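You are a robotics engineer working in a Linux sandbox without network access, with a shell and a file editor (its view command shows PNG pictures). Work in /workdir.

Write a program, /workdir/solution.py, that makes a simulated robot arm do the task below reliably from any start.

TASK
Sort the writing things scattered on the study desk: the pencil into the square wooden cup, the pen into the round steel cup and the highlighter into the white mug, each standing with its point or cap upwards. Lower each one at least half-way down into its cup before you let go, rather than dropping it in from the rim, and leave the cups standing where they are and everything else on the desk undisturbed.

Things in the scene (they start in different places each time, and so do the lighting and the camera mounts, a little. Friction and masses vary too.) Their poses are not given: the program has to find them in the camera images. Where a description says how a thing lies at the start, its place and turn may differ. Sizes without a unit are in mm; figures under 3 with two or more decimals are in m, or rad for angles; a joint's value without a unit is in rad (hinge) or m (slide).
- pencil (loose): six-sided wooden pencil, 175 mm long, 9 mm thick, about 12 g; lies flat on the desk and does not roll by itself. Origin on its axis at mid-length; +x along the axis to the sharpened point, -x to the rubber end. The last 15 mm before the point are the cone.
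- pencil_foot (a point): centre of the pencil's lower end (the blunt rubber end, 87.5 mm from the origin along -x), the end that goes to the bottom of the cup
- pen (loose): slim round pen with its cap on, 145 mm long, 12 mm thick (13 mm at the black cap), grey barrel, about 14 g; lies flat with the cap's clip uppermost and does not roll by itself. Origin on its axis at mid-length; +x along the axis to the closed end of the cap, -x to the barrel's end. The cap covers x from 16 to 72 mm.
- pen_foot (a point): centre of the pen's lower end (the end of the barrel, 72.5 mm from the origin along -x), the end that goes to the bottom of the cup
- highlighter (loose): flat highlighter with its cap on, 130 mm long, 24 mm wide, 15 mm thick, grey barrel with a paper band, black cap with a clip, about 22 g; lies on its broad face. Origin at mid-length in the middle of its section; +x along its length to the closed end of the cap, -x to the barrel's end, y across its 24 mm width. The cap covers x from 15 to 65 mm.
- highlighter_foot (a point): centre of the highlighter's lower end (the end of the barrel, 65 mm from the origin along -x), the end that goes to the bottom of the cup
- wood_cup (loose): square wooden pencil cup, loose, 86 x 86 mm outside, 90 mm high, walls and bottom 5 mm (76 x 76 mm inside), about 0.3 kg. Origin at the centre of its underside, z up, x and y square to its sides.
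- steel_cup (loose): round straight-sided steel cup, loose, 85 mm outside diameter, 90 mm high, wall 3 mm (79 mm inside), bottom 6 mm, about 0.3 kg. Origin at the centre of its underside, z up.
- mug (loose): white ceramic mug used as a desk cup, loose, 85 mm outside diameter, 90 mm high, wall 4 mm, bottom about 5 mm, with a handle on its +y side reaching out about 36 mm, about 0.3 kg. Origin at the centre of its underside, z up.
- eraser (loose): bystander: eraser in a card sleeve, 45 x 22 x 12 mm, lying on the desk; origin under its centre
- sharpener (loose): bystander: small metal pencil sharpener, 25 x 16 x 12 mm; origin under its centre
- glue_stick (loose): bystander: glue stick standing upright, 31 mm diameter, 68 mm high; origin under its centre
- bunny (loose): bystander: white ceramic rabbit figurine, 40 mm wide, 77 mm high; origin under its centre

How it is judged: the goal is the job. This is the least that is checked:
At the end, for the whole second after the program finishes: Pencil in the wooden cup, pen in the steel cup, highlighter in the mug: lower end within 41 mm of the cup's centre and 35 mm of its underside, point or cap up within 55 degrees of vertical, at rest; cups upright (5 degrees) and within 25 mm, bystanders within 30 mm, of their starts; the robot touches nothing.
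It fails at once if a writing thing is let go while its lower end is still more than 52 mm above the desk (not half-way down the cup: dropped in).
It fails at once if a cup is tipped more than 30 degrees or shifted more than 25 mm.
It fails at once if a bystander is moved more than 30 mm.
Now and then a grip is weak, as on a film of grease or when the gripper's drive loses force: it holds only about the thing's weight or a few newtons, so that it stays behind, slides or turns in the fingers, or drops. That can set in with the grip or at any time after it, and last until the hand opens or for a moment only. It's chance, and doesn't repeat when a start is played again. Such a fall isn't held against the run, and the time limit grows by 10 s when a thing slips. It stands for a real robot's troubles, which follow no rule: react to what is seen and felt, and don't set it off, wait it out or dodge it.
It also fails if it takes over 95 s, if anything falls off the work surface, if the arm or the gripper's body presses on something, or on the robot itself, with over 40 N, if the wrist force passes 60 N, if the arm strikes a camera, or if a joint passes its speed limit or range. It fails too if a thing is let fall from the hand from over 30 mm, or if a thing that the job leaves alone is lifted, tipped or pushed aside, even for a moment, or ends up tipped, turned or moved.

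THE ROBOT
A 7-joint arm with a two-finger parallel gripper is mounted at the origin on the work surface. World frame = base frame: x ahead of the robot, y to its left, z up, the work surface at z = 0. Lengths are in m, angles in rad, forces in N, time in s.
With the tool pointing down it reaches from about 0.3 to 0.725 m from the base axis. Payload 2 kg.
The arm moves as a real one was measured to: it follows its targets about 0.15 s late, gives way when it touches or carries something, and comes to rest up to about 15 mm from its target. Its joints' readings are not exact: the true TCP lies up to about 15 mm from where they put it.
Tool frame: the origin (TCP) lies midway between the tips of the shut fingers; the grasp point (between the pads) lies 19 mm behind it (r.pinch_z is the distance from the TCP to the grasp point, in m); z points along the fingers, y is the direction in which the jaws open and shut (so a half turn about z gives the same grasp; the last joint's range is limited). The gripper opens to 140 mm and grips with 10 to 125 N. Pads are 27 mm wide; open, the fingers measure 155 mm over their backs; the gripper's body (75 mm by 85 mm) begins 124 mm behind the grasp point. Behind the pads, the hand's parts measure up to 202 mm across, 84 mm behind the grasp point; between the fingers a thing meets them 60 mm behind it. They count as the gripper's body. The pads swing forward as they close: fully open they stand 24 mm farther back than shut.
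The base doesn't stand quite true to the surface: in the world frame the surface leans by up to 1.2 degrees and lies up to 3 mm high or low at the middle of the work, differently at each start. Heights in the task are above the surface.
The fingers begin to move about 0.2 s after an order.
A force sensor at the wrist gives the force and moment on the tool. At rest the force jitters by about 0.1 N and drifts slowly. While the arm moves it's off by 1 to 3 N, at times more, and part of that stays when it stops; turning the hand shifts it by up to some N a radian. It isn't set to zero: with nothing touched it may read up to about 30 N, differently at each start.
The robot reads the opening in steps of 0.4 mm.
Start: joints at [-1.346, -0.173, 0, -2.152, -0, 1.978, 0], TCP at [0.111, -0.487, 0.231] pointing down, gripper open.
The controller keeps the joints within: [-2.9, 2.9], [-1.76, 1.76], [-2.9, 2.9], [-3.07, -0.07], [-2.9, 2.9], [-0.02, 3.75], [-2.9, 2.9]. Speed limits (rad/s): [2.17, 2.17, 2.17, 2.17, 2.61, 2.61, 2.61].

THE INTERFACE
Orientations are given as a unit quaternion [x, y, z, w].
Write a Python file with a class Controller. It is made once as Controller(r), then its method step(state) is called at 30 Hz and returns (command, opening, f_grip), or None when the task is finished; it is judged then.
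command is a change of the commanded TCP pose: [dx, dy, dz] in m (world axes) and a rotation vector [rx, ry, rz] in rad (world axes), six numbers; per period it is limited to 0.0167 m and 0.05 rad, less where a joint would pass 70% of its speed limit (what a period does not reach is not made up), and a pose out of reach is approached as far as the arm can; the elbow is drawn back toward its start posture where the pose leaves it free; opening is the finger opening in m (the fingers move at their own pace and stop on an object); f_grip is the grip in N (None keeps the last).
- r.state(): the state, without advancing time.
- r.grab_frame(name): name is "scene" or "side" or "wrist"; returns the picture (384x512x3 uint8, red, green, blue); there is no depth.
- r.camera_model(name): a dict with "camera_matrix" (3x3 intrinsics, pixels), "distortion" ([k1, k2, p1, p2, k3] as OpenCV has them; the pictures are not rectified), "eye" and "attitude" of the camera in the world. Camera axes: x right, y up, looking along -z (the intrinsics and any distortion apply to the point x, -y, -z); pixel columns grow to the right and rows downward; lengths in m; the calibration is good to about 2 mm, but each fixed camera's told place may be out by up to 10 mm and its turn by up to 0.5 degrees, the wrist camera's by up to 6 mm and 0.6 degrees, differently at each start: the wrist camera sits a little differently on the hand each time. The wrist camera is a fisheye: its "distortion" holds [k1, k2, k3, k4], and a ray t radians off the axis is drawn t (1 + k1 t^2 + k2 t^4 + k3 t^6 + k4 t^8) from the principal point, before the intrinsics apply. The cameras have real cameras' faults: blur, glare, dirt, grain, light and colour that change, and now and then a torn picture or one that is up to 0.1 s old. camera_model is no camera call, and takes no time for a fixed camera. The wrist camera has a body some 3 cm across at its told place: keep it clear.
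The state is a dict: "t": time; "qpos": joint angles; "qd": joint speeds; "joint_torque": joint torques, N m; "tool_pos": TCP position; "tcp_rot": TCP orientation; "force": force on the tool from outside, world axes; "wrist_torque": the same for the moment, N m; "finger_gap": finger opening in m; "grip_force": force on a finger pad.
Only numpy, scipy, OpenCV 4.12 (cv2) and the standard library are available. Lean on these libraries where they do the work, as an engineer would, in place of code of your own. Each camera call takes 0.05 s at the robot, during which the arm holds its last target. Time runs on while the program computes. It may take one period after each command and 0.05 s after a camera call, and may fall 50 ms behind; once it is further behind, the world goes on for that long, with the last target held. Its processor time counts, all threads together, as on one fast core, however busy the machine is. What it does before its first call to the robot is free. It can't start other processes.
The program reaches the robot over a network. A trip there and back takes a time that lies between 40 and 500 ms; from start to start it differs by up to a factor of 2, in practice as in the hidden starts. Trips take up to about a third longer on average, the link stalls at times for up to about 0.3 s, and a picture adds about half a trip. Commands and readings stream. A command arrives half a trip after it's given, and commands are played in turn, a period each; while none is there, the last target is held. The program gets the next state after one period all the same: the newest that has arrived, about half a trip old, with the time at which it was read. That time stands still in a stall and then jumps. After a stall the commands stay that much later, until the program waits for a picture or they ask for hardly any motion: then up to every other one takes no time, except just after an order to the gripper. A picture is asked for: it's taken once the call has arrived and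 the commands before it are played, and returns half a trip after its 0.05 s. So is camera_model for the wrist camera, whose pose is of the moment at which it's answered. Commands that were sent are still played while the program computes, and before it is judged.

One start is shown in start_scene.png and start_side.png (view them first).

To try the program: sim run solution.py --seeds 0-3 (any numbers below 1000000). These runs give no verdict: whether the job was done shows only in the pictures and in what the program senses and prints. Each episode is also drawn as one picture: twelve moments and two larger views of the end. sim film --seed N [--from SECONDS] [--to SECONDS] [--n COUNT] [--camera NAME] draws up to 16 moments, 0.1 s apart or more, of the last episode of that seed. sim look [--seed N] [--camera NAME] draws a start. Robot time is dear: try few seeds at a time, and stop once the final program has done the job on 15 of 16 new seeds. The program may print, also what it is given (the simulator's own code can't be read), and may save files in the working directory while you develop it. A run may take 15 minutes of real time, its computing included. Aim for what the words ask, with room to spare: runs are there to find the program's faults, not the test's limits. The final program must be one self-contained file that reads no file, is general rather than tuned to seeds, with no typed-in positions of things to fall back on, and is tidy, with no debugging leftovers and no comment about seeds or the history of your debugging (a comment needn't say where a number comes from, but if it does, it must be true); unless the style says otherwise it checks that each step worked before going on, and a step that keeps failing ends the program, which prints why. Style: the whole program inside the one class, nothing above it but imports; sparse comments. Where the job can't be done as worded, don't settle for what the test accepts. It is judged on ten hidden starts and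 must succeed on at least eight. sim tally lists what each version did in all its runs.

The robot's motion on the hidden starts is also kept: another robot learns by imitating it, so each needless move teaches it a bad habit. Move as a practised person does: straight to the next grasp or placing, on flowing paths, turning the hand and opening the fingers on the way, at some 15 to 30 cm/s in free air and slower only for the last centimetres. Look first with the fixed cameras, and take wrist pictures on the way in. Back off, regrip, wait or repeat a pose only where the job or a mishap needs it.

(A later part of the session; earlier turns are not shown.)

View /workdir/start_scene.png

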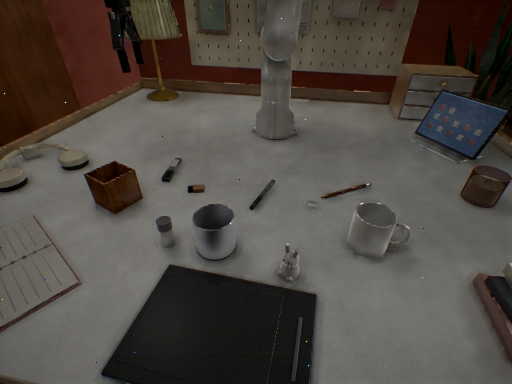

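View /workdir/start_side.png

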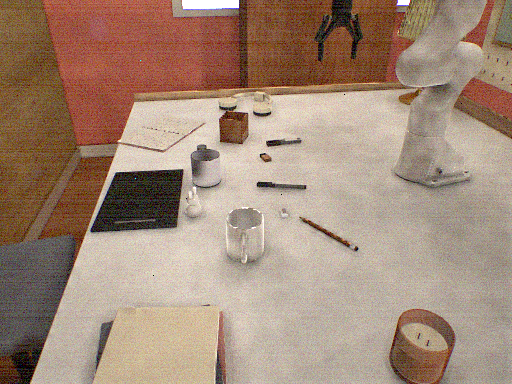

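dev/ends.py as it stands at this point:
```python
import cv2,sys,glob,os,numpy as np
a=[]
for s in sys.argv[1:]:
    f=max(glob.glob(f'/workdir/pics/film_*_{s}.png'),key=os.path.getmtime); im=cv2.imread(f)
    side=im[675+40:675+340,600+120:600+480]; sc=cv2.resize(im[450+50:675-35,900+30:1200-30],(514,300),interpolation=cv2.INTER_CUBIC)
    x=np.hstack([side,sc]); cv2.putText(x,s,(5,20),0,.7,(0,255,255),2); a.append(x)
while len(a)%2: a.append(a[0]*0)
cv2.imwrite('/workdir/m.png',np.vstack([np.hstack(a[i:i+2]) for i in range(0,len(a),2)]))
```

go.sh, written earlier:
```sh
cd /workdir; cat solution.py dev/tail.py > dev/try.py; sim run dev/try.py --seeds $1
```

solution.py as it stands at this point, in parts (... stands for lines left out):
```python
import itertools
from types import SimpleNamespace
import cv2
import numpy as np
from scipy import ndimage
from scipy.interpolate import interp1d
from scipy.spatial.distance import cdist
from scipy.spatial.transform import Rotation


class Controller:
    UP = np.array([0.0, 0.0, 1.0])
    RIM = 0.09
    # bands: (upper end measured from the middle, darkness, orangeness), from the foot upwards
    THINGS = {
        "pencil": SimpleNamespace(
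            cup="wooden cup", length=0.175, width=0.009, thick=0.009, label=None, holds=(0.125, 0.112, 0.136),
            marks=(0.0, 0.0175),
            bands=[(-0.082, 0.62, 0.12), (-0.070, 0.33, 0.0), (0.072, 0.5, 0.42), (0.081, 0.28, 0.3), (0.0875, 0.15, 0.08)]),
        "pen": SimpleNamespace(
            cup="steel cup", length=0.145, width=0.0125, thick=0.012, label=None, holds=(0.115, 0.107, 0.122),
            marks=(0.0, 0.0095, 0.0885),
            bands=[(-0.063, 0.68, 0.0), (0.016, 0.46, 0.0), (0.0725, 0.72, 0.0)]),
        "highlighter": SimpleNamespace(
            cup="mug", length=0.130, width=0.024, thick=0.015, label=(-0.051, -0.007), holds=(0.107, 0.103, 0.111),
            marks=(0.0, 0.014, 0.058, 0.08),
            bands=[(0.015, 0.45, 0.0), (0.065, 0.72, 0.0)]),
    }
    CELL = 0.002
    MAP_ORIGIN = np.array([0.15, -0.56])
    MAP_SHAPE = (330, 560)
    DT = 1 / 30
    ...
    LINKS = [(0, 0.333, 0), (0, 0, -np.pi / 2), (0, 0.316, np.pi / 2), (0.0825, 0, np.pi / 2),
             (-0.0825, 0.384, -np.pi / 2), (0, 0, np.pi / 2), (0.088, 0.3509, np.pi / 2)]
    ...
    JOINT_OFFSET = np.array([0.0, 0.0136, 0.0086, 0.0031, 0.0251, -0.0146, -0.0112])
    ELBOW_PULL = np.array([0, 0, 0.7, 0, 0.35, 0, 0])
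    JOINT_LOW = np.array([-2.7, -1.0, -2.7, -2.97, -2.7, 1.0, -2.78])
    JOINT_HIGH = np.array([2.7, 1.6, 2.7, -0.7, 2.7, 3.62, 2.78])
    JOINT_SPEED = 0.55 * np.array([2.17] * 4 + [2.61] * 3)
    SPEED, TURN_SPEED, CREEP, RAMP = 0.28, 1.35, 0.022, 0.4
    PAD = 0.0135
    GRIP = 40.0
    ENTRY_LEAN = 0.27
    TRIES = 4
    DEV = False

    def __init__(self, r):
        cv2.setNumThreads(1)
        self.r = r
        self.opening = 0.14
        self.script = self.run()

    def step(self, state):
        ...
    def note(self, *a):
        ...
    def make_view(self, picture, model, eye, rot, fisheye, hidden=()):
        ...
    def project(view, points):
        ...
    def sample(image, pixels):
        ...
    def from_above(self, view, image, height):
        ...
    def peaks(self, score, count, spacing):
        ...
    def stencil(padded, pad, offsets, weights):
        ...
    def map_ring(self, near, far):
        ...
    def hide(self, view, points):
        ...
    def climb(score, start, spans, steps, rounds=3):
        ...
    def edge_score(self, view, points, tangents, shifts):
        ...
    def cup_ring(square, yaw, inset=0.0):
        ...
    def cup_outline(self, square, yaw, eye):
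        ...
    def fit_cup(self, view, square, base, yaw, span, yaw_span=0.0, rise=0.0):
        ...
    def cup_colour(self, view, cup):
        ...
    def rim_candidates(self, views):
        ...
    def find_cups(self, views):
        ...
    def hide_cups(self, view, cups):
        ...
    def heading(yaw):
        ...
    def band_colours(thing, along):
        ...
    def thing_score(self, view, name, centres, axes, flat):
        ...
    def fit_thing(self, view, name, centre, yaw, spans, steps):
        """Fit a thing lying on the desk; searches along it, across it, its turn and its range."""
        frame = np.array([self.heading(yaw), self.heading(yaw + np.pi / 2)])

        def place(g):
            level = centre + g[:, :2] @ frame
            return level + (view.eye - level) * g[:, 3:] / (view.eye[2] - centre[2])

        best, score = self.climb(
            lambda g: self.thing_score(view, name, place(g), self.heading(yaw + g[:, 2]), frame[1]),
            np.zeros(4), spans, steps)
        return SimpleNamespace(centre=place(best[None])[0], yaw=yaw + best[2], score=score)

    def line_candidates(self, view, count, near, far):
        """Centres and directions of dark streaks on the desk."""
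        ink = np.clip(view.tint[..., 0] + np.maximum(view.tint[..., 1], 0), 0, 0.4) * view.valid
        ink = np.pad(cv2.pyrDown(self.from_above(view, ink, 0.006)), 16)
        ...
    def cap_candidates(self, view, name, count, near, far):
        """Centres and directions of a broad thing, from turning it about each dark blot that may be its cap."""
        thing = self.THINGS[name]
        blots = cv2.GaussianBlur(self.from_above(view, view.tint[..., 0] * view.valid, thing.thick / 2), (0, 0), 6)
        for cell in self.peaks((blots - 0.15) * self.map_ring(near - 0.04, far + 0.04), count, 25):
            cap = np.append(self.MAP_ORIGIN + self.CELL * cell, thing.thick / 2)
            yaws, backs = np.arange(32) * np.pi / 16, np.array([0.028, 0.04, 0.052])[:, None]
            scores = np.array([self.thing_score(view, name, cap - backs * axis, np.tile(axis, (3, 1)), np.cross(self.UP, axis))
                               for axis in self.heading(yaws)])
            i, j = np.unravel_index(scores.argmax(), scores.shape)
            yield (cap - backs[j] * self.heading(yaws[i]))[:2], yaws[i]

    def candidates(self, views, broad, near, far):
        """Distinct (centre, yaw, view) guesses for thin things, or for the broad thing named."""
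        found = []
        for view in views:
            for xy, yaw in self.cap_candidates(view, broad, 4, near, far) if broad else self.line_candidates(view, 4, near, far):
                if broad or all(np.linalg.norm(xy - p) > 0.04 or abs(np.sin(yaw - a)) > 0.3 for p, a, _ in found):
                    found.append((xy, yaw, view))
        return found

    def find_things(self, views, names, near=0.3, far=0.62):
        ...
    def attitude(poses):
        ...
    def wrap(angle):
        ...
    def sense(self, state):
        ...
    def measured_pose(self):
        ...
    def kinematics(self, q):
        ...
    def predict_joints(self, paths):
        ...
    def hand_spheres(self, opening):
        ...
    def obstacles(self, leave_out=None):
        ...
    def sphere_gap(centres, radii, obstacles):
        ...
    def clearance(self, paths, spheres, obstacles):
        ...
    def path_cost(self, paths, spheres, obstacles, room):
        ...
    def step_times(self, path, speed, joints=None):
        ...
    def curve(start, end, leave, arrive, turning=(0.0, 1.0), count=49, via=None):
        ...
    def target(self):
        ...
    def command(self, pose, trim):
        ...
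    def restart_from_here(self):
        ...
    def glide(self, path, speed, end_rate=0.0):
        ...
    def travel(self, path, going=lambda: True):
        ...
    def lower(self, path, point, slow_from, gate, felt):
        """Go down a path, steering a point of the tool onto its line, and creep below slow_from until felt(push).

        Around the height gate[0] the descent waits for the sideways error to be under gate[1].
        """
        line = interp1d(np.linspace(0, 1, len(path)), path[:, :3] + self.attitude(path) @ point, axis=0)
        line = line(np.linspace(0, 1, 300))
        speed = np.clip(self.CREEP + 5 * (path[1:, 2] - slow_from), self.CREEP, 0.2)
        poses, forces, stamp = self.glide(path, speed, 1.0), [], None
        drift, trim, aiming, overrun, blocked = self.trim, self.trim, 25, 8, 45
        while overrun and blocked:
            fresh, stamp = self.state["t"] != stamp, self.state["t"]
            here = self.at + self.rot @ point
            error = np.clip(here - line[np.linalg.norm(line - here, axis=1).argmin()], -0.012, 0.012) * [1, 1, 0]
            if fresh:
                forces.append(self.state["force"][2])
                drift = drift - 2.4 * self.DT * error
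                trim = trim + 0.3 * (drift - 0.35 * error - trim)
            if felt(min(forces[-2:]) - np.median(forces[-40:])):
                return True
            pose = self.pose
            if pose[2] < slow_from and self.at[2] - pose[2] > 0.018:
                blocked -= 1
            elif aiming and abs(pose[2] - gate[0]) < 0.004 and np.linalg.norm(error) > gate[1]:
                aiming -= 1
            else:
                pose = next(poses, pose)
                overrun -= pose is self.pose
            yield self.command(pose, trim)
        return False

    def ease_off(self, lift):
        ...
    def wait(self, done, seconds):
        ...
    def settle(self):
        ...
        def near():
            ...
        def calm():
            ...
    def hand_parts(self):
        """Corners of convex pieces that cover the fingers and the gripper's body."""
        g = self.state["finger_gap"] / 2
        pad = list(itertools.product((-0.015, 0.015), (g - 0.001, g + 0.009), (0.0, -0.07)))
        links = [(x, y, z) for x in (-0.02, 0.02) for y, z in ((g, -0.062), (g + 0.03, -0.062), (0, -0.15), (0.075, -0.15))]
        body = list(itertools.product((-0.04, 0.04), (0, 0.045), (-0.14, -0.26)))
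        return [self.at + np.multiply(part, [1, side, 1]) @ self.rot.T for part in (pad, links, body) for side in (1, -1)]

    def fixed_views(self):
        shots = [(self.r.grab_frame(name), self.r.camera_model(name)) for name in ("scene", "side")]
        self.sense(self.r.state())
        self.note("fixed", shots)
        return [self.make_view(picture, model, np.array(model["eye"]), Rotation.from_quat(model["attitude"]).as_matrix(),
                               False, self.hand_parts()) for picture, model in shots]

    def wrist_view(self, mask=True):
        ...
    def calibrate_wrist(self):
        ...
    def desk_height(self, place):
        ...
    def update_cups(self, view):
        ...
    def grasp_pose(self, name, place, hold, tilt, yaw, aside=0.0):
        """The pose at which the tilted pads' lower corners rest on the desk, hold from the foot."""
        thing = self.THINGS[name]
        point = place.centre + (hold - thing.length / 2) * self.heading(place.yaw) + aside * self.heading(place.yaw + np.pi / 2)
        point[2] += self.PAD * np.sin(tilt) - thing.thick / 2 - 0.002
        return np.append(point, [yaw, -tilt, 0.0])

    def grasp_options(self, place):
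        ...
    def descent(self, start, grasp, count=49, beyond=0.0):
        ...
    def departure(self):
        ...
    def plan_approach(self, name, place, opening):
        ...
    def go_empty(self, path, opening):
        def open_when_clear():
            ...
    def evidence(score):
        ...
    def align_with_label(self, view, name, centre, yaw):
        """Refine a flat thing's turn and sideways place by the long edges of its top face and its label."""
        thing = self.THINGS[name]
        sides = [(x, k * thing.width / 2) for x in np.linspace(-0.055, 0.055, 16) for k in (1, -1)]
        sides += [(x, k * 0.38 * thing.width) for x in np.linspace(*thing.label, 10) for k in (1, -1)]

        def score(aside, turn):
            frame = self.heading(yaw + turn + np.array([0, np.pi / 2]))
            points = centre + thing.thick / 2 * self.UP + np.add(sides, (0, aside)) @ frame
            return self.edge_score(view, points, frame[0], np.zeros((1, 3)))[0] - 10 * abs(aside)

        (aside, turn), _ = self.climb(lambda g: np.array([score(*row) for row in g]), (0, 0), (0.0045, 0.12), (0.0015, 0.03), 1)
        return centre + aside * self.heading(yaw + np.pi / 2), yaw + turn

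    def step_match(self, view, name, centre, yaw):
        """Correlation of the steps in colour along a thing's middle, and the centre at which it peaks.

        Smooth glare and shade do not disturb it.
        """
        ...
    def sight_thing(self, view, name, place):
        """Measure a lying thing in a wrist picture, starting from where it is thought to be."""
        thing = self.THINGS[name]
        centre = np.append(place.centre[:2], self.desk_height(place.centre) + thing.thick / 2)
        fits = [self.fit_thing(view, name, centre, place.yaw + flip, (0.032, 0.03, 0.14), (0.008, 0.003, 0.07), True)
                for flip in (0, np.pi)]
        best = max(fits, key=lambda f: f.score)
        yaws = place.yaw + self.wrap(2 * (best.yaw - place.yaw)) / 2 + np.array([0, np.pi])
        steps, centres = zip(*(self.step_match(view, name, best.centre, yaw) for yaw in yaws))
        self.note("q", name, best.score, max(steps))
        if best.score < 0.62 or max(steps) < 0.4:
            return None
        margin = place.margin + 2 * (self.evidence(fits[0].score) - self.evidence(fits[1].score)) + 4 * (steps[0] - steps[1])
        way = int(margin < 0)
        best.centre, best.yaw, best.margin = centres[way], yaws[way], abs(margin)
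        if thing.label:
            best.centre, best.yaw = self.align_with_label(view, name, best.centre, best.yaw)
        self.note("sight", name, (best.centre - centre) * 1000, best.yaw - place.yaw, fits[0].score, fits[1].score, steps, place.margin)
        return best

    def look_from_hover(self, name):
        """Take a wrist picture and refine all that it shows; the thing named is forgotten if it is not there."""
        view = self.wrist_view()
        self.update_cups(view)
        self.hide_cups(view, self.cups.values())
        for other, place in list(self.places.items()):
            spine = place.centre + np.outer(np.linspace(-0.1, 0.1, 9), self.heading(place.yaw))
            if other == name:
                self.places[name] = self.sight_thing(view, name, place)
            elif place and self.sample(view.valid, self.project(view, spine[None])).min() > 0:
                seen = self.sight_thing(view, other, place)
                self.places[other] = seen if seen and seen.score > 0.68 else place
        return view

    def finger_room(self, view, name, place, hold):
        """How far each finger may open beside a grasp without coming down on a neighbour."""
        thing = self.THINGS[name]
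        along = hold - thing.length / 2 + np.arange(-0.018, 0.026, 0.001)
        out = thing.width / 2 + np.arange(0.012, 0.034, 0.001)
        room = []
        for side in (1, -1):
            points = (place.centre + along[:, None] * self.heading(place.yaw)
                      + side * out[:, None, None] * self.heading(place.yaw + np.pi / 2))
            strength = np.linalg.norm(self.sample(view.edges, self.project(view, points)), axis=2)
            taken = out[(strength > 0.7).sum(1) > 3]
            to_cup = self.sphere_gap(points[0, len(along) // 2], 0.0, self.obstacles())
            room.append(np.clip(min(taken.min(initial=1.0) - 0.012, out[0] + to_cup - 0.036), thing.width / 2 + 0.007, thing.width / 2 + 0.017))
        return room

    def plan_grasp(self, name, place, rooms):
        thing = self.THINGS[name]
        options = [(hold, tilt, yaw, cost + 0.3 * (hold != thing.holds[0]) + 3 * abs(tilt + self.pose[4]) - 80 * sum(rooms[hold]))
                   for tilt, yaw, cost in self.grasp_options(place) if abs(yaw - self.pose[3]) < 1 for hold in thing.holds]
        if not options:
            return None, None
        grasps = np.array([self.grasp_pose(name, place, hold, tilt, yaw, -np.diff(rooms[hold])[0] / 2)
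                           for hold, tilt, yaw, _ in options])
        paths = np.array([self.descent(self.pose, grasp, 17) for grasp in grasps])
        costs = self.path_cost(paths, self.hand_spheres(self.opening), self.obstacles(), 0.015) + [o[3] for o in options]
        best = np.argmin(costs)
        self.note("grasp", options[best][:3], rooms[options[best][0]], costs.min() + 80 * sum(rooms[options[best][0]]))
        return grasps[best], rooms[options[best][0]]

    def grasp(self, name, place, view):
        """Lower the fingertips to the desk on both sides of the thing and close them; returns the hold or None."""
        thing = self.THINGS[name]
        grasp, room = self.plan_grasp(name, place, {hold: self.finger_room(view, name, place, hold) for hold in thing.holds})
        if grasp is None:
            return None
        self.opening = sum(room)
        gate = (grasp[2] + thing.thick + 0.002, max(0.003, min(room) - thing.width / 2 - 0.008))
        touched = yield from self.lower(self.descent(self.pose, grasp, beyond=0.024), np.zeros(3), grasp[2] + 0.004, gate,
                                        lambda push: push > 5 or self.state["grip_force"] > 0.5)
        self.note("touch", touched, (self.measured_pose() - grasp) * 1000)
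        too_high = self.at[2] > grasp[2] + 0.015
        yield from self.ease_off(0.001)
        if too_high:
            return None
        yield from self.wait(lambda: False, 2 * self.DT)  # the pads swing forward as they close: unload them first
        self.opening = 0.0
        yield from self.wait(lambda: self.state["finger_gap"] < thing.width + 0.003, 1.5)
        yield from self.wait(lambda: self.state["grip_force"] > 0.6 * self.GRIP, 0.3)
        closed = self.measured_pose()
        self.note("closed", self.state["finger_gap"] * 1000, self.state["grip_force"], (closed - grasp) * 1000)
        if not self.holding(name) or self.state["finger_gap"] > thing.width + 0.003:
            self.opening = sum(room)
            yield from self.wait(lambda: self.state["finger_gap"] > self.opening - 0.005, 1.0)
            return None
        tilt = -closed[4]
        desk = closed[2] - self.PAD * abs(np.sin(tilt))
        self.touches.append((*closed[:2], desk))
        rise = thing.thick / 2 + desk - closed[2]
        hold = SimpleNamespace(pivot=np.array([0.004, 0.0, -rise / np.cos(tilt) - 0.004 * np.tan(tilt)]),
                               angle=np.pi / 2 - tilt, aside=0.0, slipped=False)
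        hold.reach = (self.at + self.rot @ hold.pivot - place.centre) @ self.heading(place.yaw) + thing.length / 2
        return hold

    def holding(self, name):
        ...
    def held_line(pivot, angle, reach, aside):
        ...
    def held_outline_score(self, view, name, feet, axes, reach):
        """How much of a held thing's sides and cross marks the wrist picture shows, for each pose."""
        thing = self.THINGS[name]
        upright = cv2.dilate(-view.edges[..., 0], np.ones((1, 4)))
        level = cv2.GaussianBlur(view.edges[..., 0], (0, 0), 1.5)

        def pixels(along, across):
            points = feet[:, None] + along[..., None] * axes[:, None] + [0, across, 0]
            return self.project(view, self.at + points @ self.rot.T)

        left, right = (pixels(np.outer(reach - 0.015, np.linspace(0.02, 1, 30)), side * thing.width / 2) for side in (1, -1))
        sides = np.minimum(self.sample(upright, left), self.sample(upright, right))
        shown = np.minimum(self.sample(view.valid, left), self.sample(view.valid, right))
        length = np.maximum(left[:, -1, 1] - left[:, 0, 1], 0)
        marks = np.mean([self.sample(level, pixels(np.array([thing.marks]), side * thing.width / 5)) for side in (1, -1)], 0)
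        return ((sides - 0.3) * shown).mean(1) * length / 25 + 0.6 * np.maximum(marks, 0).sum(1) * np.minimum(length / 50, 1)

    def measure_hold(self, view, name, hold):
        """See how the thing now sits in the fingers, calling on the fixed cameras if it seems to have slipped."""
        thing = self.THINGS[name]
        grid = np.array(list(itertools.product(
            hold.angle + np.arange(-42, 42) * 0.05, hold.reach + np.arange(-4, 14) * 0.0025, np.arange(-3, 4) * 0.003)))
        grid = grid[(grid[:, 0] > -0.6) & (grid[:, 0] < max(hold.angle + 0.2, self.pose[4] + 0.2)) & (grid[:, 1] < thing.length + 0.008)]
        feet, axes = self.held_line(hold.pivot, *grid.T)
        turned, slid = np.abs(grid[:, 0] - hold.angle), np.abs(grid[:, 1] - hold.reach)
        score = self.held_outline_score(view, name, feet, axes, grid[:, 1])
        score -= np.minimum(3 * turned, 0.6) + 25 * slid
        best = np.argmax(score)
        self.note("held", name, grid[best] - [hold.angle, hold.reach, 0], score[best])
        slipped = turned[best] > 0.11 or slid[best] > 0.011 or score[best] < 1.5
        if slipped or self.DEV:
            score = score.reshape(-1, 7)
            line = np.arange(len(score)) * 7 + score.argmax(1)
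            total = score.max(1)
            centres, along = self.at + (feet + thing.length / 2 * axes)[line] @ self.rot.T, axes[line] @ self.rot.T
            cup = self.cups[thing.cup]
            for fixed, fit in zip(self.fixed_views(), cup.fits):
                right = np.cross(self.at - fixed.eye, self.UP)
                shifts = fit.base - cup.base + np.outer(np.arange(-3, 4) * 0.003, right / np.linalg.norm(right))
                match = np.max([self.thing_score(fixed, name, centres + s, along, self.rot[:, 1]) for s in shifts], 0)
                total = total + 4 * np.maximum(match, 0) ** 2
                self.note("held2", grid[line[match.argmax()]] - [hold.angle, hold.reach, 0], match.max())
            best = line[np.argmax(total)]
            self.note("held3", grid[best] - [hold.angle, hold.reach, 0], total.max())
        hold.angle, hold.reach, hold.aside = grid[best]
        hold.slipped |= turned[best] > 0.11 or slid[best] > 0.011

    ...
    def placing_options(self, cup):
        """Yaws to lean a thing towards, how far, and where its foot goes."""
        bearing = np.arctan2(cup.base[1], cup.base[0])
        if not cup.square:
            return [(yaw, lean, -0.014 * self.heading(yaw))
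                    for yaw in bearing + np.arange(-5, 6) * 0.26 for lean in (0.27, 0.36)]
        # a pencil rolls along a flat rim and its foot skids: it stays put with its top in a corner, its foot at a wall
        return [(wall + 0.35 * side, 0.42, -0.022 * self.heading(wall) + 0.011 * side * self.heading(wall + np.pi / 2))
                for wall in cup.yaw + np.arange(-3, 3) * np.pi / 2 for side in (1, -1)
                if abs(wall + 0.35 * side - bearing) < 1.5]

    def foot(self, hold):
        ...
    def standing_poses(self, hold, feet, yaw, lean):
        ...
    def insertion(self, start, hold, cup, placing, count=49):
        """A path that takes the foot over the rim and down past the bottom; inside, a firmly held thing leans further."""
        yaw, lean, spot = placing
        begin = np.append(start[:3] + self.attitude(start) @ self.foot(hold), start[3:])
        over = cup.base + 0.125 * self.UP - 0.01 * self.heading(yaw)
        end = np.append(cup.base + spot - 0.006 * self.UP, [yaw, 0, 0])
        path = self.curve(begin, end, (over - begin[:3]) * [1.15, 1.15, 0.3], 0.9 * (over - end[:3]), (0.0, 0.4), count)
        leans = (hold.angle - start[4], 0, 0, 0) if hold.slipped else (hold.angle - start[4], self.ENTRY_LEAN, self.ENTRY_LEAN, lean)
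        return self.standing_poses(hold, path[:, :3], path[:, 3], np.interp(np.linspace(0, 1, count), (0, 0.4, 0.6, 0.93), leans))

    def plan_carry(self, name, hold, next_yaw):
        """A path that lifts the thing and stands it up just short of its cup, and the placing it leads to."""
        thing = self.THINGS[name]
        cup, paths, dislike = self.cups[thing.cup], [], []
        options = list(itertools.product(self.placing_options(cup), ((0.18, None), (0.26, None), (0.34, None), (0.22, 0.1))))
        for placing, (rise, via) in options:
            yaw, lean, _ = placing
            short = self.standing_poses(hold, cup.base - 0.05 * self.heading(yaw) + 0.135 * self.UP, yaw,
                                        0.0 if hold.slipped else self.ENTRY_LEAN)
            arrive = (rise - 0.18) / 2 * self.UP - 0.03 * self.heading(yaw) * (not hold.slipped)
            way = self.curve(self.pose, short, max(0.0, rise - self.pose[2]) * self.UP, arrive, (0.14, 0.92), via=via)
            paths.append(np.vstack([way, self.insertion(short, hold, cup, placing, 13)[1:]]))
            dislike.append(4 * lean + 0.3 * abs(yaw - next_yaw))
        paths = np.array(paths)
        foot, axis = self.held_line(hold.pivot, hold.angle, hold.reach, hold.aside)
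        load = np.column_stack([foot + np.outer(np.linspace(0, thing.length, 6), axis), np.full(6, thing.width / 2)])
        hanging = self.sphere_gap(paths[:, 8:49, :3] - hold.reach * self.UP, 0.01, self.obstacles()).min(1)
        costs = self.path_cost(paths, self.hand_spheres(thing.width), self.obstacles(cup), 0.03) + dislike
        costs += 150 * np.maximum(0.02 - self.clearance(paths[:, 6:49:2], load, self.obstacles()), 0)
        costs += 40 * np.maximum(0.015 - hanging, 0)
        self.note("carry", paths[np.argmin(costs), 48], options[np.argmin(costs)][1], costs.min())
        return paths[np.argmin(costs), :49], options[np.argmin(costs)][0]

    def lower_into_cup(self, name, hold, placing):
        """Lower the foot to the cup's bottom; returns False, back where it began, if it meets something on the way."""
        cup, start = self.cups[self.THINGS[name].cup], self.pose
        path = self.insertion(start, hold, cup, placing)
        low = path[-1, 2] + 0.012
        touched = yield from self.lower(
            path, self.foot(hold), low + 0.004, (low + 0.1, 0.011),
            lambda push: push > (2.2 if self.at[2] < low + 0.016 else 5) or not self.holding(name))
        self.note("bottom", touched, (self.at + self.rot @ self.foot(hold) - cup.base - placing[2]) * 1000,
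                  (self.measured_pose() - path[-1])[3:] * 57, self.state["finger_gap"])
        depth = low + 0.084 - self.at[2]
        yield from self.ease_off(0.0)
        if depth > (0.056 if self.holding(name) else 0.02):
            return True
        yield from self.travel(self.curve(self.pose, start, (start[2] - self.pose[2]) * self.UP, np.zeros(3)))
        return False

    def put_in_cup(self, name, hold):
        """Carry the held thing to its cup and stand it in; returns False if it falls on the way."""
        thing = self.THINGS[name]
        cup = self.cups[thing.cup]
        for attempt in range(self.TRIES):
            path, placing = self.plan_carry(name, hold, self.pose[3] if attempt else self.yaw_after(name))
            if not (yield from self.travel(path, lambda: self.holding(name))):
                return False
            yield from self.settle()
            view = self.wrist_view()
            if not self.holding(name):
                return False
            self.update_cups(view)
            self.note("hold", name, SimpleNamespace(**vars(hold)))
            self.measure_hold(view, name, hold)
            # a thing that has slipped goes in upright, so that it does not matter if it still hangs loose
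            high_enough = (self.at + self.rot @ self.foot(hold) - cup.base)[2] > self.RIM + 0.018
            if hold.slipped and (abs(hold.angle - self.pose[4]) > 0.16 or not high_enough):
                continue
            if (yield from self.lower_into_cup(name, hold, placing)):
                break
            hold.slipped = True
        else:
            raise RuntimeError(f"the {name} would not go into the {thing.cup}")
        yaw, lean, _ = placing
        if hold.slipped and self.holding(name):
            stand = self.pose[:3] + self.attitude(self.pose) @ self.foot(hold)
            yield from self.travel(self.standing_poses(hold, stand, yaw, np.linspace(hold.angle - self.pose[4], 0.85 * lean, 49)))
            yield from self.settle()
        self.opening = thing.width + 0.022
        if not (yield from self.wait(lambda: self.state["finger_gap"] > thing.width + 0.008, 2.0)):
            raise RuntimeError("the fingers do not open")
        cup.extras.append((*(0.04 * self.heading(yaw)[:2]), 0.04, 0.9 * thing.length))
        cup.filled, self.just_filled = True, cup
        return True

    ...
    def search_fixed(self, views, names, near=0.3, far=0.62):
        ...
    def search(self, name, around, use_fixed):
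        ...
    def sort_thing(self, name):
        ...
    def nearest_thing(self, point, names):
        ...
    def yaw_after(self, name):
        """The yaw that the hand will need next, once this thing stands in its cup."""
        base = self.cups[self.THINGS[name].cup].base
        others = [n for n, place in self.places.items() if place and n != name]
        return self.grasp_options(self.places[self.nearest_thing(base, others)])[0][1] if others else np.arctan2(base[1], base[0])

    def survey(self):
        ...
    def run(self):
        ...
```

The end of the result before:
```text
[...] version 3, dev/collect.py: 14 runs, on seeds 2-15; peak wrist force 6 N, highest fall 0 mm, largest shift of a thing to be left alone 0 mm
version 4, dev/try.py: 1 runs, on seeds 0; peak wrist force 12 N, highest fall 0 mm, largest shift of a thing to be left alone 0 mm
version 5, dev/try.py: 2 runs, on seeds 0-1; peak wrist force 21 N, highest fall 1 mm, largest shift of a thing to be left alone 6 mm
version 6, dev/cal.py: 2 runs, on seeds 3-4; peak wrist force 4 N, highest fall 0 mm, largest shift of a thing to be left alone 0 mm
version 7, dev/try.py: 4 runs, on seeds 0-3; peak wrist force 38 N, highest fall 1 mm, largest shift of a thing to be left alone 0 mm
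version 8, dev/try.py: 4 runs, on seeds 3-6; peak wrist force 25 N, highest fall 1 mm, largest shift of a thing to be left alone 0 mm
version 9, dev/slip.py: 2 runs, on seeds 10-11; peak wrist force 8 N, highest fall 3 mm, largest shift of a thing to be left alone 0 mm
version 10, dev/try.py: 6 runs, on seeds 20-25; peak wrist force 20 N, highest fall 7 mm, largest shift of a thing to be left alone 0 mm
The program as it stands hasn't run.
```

```bash
cd /workdir; sed -n 1100,1125p solution.py; awk 'length>120{print FILENAME": "FNR": "length}' solution.py; python3 -m pyflakes solution.py 2>&1 | head
```

```text
        found = self.search_fixed(views, list(self.THINGS))
        self.places = {name: found.get(name) for name in self.THINGS}

    def run(self):
        self.pose, self.just_filled, self.touches = np.zeros(6), None, []
        self.restart_from_here()
        self.survey()
        self.calibrate_wrist()
        missing = []
        while self.places:
            name = self.nearest_thing(self.pose[:3], self.places)
            if not (yield from self.sort_thing(name)):
                missing.append(name)
                self.cups[self.THINGS[name].cup].extras.append((0, 0, 0.075, 0.17))  # it may have fallen in
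            del self.places[name]
        leave = 0.65 * self.departure()
        yield from self.travel(np.linspace(self.pose, self.pose + np.append(leave, np.zeros(3)), 49))
        yield from self.settle()
        if missing:
            raise RuntimeError(f"cannot find the {' or the '.join(missing)} on the desk")
solution.py: 20: 125
solution.py: 310: 127
solution.py: 336: 127
solution.py: 345: 129
solution.py: 601: 124
solution.py: 603: 122
solution.py: 609: 121
solution.py: 667: 128
solution.py: 736: 128
solution.py: 772: 125
solution.py: 777: 136
solution.py: 791: 134
solution.py: 809: 144
solution.py: 814: 130
solution.py: 815: 123
solution.py: 821: 121
solution.py: 829: 125
solution.py: 834: 122
solution.py: 881: 125
solution.py: 885: 125
solution.py: 886: 125
solution.py: 893: 137
solution.py: 942: 122
solution.py: 948: 133
solution.py: 949: 130
solution.py: 955: 125
solution.py: 1018: 130
solution.py: 1084: 130
```

```bash
cd /workdir; cp solution.py dev/noted.py; cat > dev/tidy_edit.py <<'EOF'
s=open('/workdir/dev/noted.py').read()
def rep(a,b):
    global s
    assert s.count(a)==1,(s.count(a),a)
    s=s.replace(a,b)
rep('''    # bands: (upper end measured from the middle, darkness, orangeness), from the foot upwards
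''','''    # holds (places to grip) and marks (cross edges) count from the foot; label and bands count from the middle,
    # each band being (its upper end, darkness, orangeness)
''')
rep('''            bands=[(-0.082, 0.62, 0.12), (-0.070, 0.33, 0.0), (0.072, 0.5, 0.42), (0.081, 0.28, 0.3), (0.0875, 0.15, 0.08)]),''',
'''            bands=[(-0.082, 0.62, 0.12), (-0.070, 0.33, 0.0), (0.072, 0.5, 0.42), (0.081, 0.28, 0.3),
                   (0.0875, 0.15, 0.08)]),''')
rep('''    DEV = False
''','')
rep('if slipped or self.DEV:','if slipped:')
rep('''        best, score = self.climb(
            lambda g: self.thing_score(view, name, centre + g[:, :2] @ frame, self.heading(yaw + g[:, 2]), frame[1], shadowed),
            np.zeros(3), spans, steps)
''','''        best, score = self.climb(
            lambda g: self.thing_score(view, name, centre + g[:, :2] @ frame, self.heading(yaw + g[:, 2]), frame[1],
                                       shadowed), np.zeros(3), spans, steps)
''')
rep('''            scores = np.array([self.thing_score(view, name, cap - backs * axis, np.tile(axis, (3, 1)), np.cross(self.UP, axis))
                               for axis in self.heading(yaws)])
''','''            scores = np.array([
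                self.thing_score(view, name, cap - backs * axis, np.tile(axis, (3, 1)), np.cross(self.UP, axis))
                for axis in self.heading(yaws)])
''')
rep('''            for xy, yaw in self.cap_candidates(view, broad, 4, near, far) if broad else self.line_candidates(view, 4, near, far):
''','''            for xy, yaw in (self.cap_candidates(view, broad, 4, near, far) if broad
                            else self.line_candidates(view, 4, near, far)):
''')
rep('''        links = [(x, y, z) for x in (-0.02, 0.02) for y, z in ((g, -0.062), (g + 0.03, -0.062), (0, -0.15), (0.075, -0.15))]
''','''        links = [(x, y, z) for x in (-0.02, 0.02)
                 for y, z in ((g, -0.062), (g + 0.03, -0.062), (0, -0.15), (0.075, -0.15))]
''')
rep('''        return [self.at + np.multiply(part, [1, side, 1]) @ self.rot.T for part in (pad, links, body) for side in (1, -1)]
''','''        return [self.at + np.multiply(part, [1, side, 1]) @ self.rot.T
                for part in (pad, links, body) for side in (1, -1)]
''')
rep('''        return [self.make_view(picture, model, np.array(model["eye"]), Rotation.from_quat(model["attitude"]).as_matrix(),
                               False, self.hand_parts()) for picture, model in shots]
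''','''        return [self.make_view(picture, model, np.array(model["eye"]),
                               Rotation.from_quat(model["attitude"]).as_matrix(), False, self.hand_parts())
                for picture, model in shots]
''')
rep('''        point = place.centre + (hold - thing.length / 2) * self.heading(place.yaw) + aside * self.heading(place.yaw + np.pi / 2)
''','''        point = place.centre + (hold - thing.length / 2, aside) @ self.heading(place.yaw + np.array([0, np.pi / 2]))
''')
rep('''        (aside, turn), _ = self.climb(lambda g: np.array([score(*row) for row in g]), (0, 0), (0.0045, 0.12), (0.0015, 0.03), 1)
''','''        (aside, turn), _ = self.climb(lambda g: np.array([score(*row) for row in g]),
                                      (0, 0), (0.0045, 0.12), (0.0015, 0.03), 1)
''')
rep('''        margin = place.margin + 2 * (self.evidence(fits[0].score) - self.evidence(fits[1].score)) + 4 * (steps[0] - steps[1])
''','''        margin = (place.margin + 2 * (self.evidence(fits[0].score) - self.evidence(fits[1].score))
                  + 4 * (steps[0] - steps[1]))
''')
rep('''            if other == name:
                self.places[name] = self.sight_thing(view, name, place)
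            elif np.linalg.norm(place.centre - view.eye) < 0.5 and self.sample(view.valid, self.project(view, spine[None])).min() > 0:
''','''            shown = self.sample(view.valid, self.project(view, spine[None])).min() > 0
            if other == name:
                self.places[name] = self.sight_thing(view, name, place)
            elif shown and np.linalg.norm(place.centre - view.eye) < 0.5:
''')
rep('''            room.append(np.clip(min(taken.min(initial=1.0) - 0.012, out[0] + to_cup - 0.036), thing.width / 2 + 0.007, thing.width / 2 + 0.017))
''','''            free = min(taken.min(initial=1.0) - 0.012, out[0] + to_cup - 0.036)
            room.append(np.clip(free, thing.width / 2 + 0.007, thing.width / 2 + 0.017))
''')
rep('''        options = [(hold, tilt, yaw, cost + 0.3 * (hold != thing.holds[0]) + 3 * abs(tilt + self.pose[4]) - 80 * sum(rooms[hold]))
                   for tilt, yaw, cost in self.grasp_options(place) if abs(yaw - self.pose[3]) < 1 for hold in thing.holds]
''','''        options = [(hold, tilt, yaw,
                    cost + 0.3 * (hold != thing.holds[0]) + 3 * abs(tilt + self.pose[4]) - 80 * sum(rooms[hold]))
                   for tilt, yaw, cost in self.grasp_options(place) if abs(yaw - self.pose[3]) < 1
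                   for hold in thing.holds]
''')
rep('''        costs = self.path_cost(paths, self.hand_spheres(self.opening), self.obstacles(), 0.015) + [o[3] for o in options]
''','''        costs = self.path_cost(paths, self.hand_spheres(self.opening), self.obstacles(), 0.015)
        costs += [option[3] for option in options]
''')
rep('''        grasp, room = self.plan_grasp(name, place, {hold: self.finger_room(view, name, place, hold) for hold in thing.holds})
''','''        rooms = {hold: self.finger_room(view, name, place, hold) for hold in thing.holds}
        grasp, room = self.plan_grasp(name, place, rooms)
''')
rep('''        touched = yield from self.lower(self.descent(self.pose, grasp, beyond=0.024), np.zeros(3), grasp[2] + 0.004, gate,
                                        lambda push: push > 5 or self.state["grip_force"] > 0.5)
        self.note("touch", touched, (self.measured_pose() - grasp) * 1000)
''','''        yield from self.lower(self.descent(self.pose, grasp, beyond=0.024), np.zeros(3), grasp[2] + 0.004, gate,
                              lambda push: push > 5 or self.state["grip_force"] > 0.5)
        self.note("touch", (self.measured_pose() - grasp) * 1000)
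''')
rep('''            if felt(min(forces[-2:]) - np.median(forces[-40:])):
                return True
''','''            if felt(min(forces[-2:]) - np.median(forces[-40:])):
                return
''')
rep('''            yield self.command(pose, trim)
        return False
''','''            yield self.command(pose, trim)
''')
rep('''        left, right = (pixels(np.outer(reach - 0.015, np.linspace(0.02, 1, 30)), side * thing.width / 2) for side in (1, -1))
''','''        stations = np.outer(reach - 0.015, np.linspace(0.02, 1, 30))
        left, right = (pixels(stations, side * thing.width / 2) for side in (1, -1))
''')
rep('''        marks = np.mean([self.sample(level, pixels(np.array([thing.marks]), side * thing.width / 5)) for side in (1, -1)], 0)
        return ((sides - 0.3) * shown).mean(1) * length / 25 + 0.6 * np.maximum(marks, 0).sum(1) * np.minimum(length / 50, 1)
''','''        marks = np.mean([self.sample(level, pixels(np.array([thing.marks]), side * thing.width / 5))
                         for side in (1, -1)], 0)
        return (((sides - 0.3) * shown).mean(1) * length / 25
                + 0.6 * np.maximum(marks, 0).sum(1) * np.minimum(length / 50, 1))
''')
rep('''        grid = grid[(grid[:, 0] > -0.6) & (grid[:, 0] < max(hold.angle + 0.2, self.pose[4] + 0.2)) & (grid[:, 1] < thing.length + 0.008)]
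''','''        steepest = max(hold.angle, self.pose[4]) + 0.2
        grid = grid[(grid[:, 0] > -0.6) & (grid[:, 0] < steepest) & (grid[:, 1] < thing.length + 0.008)]
''')
rep('''        """A path that takes the foot over the rim and down past the bottom; inside, a firmly held thing leans further."""
''','''        """A path that takes the foot over the rim and down past the bottom, leaning a firmly held thing further."""
''')
rep('''        leans = (hold.angle - start[4], 0, 0, 0) if hold.slipped else (hold.angle - start[4], self.ENTRY_LEAN, self.ENTRY_LEAN, lean)
        return self.standing_poses(hold, path[:, :3], path[:, 3], np.interp(np.linspace(0, 1, count), (0, 0.4, 0.6, 0.93), leans))
''','''        leans = (0, 0, 0) if hold.slipped else (self.ENTRY_LEAN, self.ENTRY_LEAN, lean)
        leans = np.interp(np.linspace(0, 1, count), (0, 0.4, 0.6, 0.93), (hold.angle - start[4], *leans))
        return self.standing_poses(hold, path[:, :3], path[:, 3], leans)
''')
rep('''        options = list(itertools.product(self.placing_options(cup), ((0.18, None), (0.26, None), (0.34, None), (0.22, 0.1))))
''','''        ways = ((0.18, None), (0.26, None), (0.34, None), (0.22, 0.1))
        options = list(itertools.product(self.placing_options(cup), ways))
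''')
rep('''        touched = yield from self.lower(
            path, self.foot(hold), low + 0.004, (low + 0.1, 0.011),
            lambda push: push > (2.2 if self.at[2] < low + 0.016 else 5) or not self.holding(name))
        self.note("bottom", touched, (''','''        yield from self.lower(path, self.foot(hold), low + 0.004, (low + 0.1, 0.011),
                              lambda push: push > (2.2 if self.at[2] < low + 0.016 else 5) or not self.holding(name))
        self.note("bottom", (''')
rep('''            yield from self.travel(self.standing_poses(hold, stand, yaw, np.linspace(hold.angle - self.pose[4], 0.85 * lean, 49)))
''','''            leans = np.linspace(hold.angle - self.pose[4], 0.85 * lean, 49)
            yield from self.travel(self.standing_poses(hold, stand, yaw, leans))
''')
rep('''        return self.grasp_options(self.places[self.nearest_thing(base, others)])[0][1] if others else np.arctan2(base[1], base[0])
''','''        if not others:
            return np.arctan2(base[1], base[0])
        return self.grasp_options(self.places[self.nearest_thing(base, others)])[0][1]
''')
rep('0.011 * side * self.heading(wall + np.pi / 2)','0.007 * side * self.heading(wall + np.pi / 2)')
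open('/workdir/dev/noted.py','w').write(s)
EOF
python3 dev/tidy_edit.py
cat > dev/strip.py <<'EOF'
import ast
src=open('/workdir/dev/noted.py').read(); L=src.split('\n'); kill=set()
for n in ast.walk(ast.parse(src)):
    if isinstance(n,ast.Expr) and isinstance(n.value,ast.Call) and getattr(n.value.func,'attr','')=='note':
        kill|=set(range(n.lineno,n.end_lineno+1))
    if isinstance(n,ast.FunctionDef) and n.name=='note':
        kill|=set(range(n.lineno,n.end_lineno+2))
open('/workdir/solution.py','w').write('\n'.join(l for i,l in enumerate(L,1) if i not in kill))
EOF
python3 dev/strip.py; sed -i 's#cat solution.py#cat dev/noted.py#' dev/go.sh; grep -n "note\|DEV" solution.py; awk 'length>120{print FILENAME": "FNR": "length}' solution.py; python3 -c "import solution"; sim --help 2>&1 | head -30
```

View /workdir/start_scene.png

```text
usage: sim [-h] {run,look,film,tally} ...

positional arguments:
  {run,look,film,tally}

options:
  -h, --help            show this help message and exit
```

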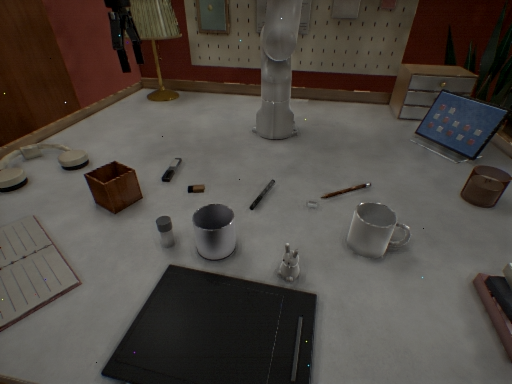

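```bash
cd /workdir; sim run solution.py --seeds 100-103
```

```text
seed 100: ran (37.32 s, 0.97 s of it while the program computed)
  peaks (forces smoothed over 0.04 s; joint_speed as a share of its limit): {'wrist_N': 13.0, 'joint_speed': 0.6}
seed 101: ran (36.14 s, 1.19 s of it while the program computed)
  peaks (forces smoothed over 0.04 s; joint_speed as a share of its limit): {'wrist_N': 13.26, 'joint_speed': 0.7}
seed 102: ran (38.43 s, 1.3 s of it while the program computed)
  peaks (forces smoothed over 0.04 s; joint_speed as a share of its limit): {'wrist_N': 14.32, 'joint_speed': 0.57}
seed 103: ran (37.76 s, 1.43 s of it while the program computed)
  peaks (forces smoothed over 0.04 s; joint_speed as a share of its limit): {'wrist_N': 18.27, 'joint_speed': 0.6}
seed 100 drawn, picture: /workdir/pics/film_41_100.png
seed 101 drawn, picture: /workdir/pics/film_41_101.png
seed 102 drawn, picture: /workdir/pics/film_41_102.png
seed 103 drawn, picture: /workdir/pics/film_41_103.png
4 run
```

```bash
cd /workdir; python3 dev/ends.py 100 101 102 103
```

View /workdir/m.png

View /workdir/pics/film_41_103.png

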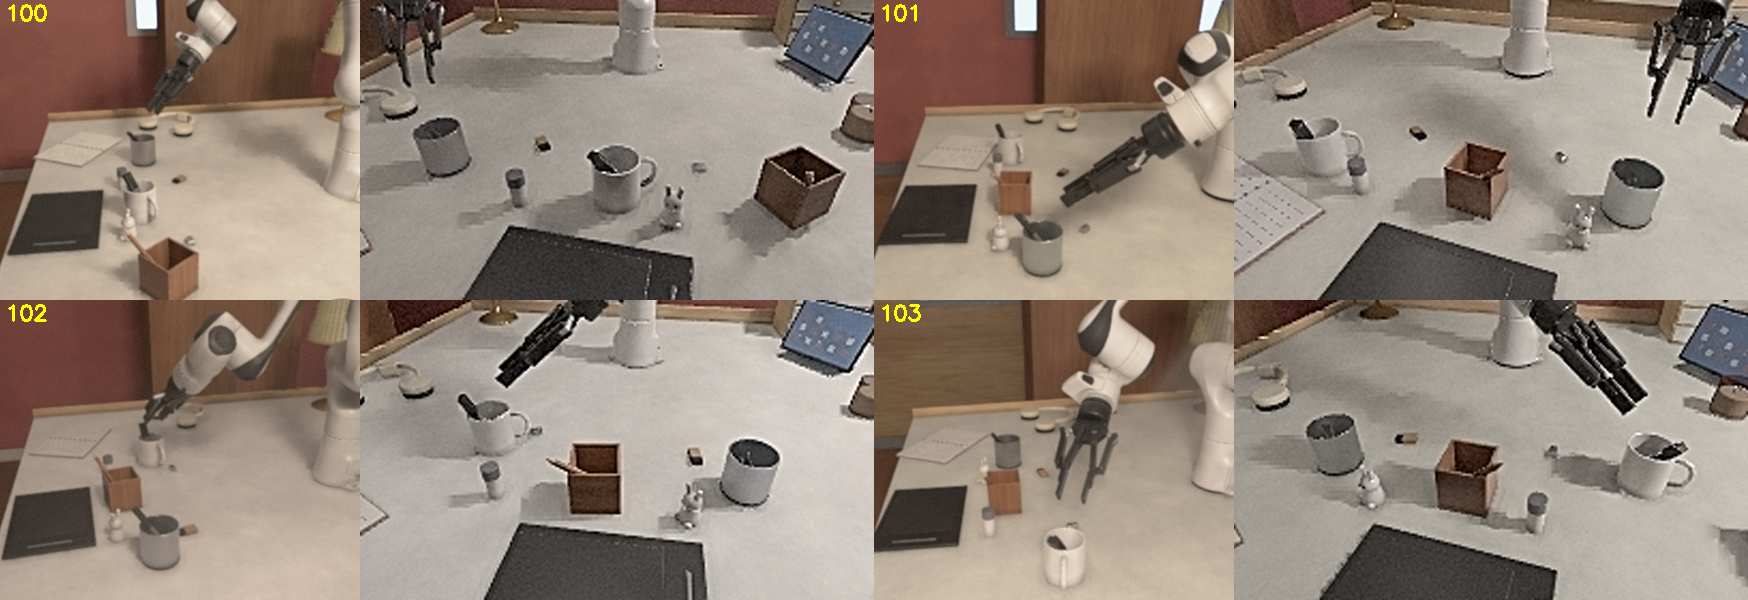

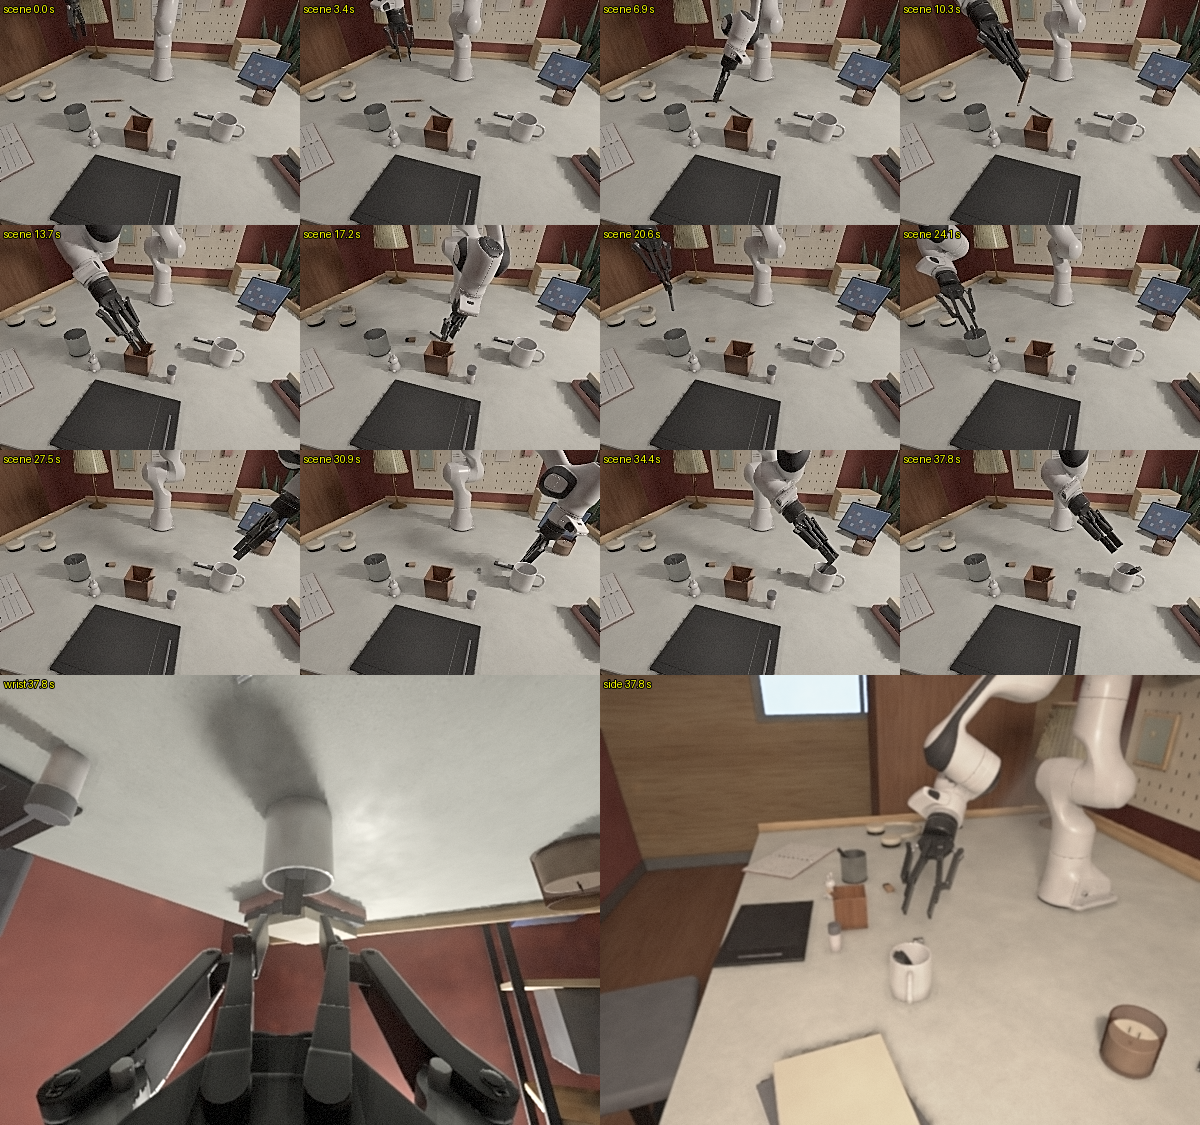

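```bash
cd /workdir; sim film --seed 103 --from 13.5 --to 21 --n 16 --camera wrist; sim film --seed 102 --from 38 --n 1 --camera scene
```

```text
picture: /workdir/pics/part_6_103.png
picture: /workdir/pics/part_7_102.png
```

View /workdir/pics/part_6_103.png

View /workdir/pics/part_7_102.png

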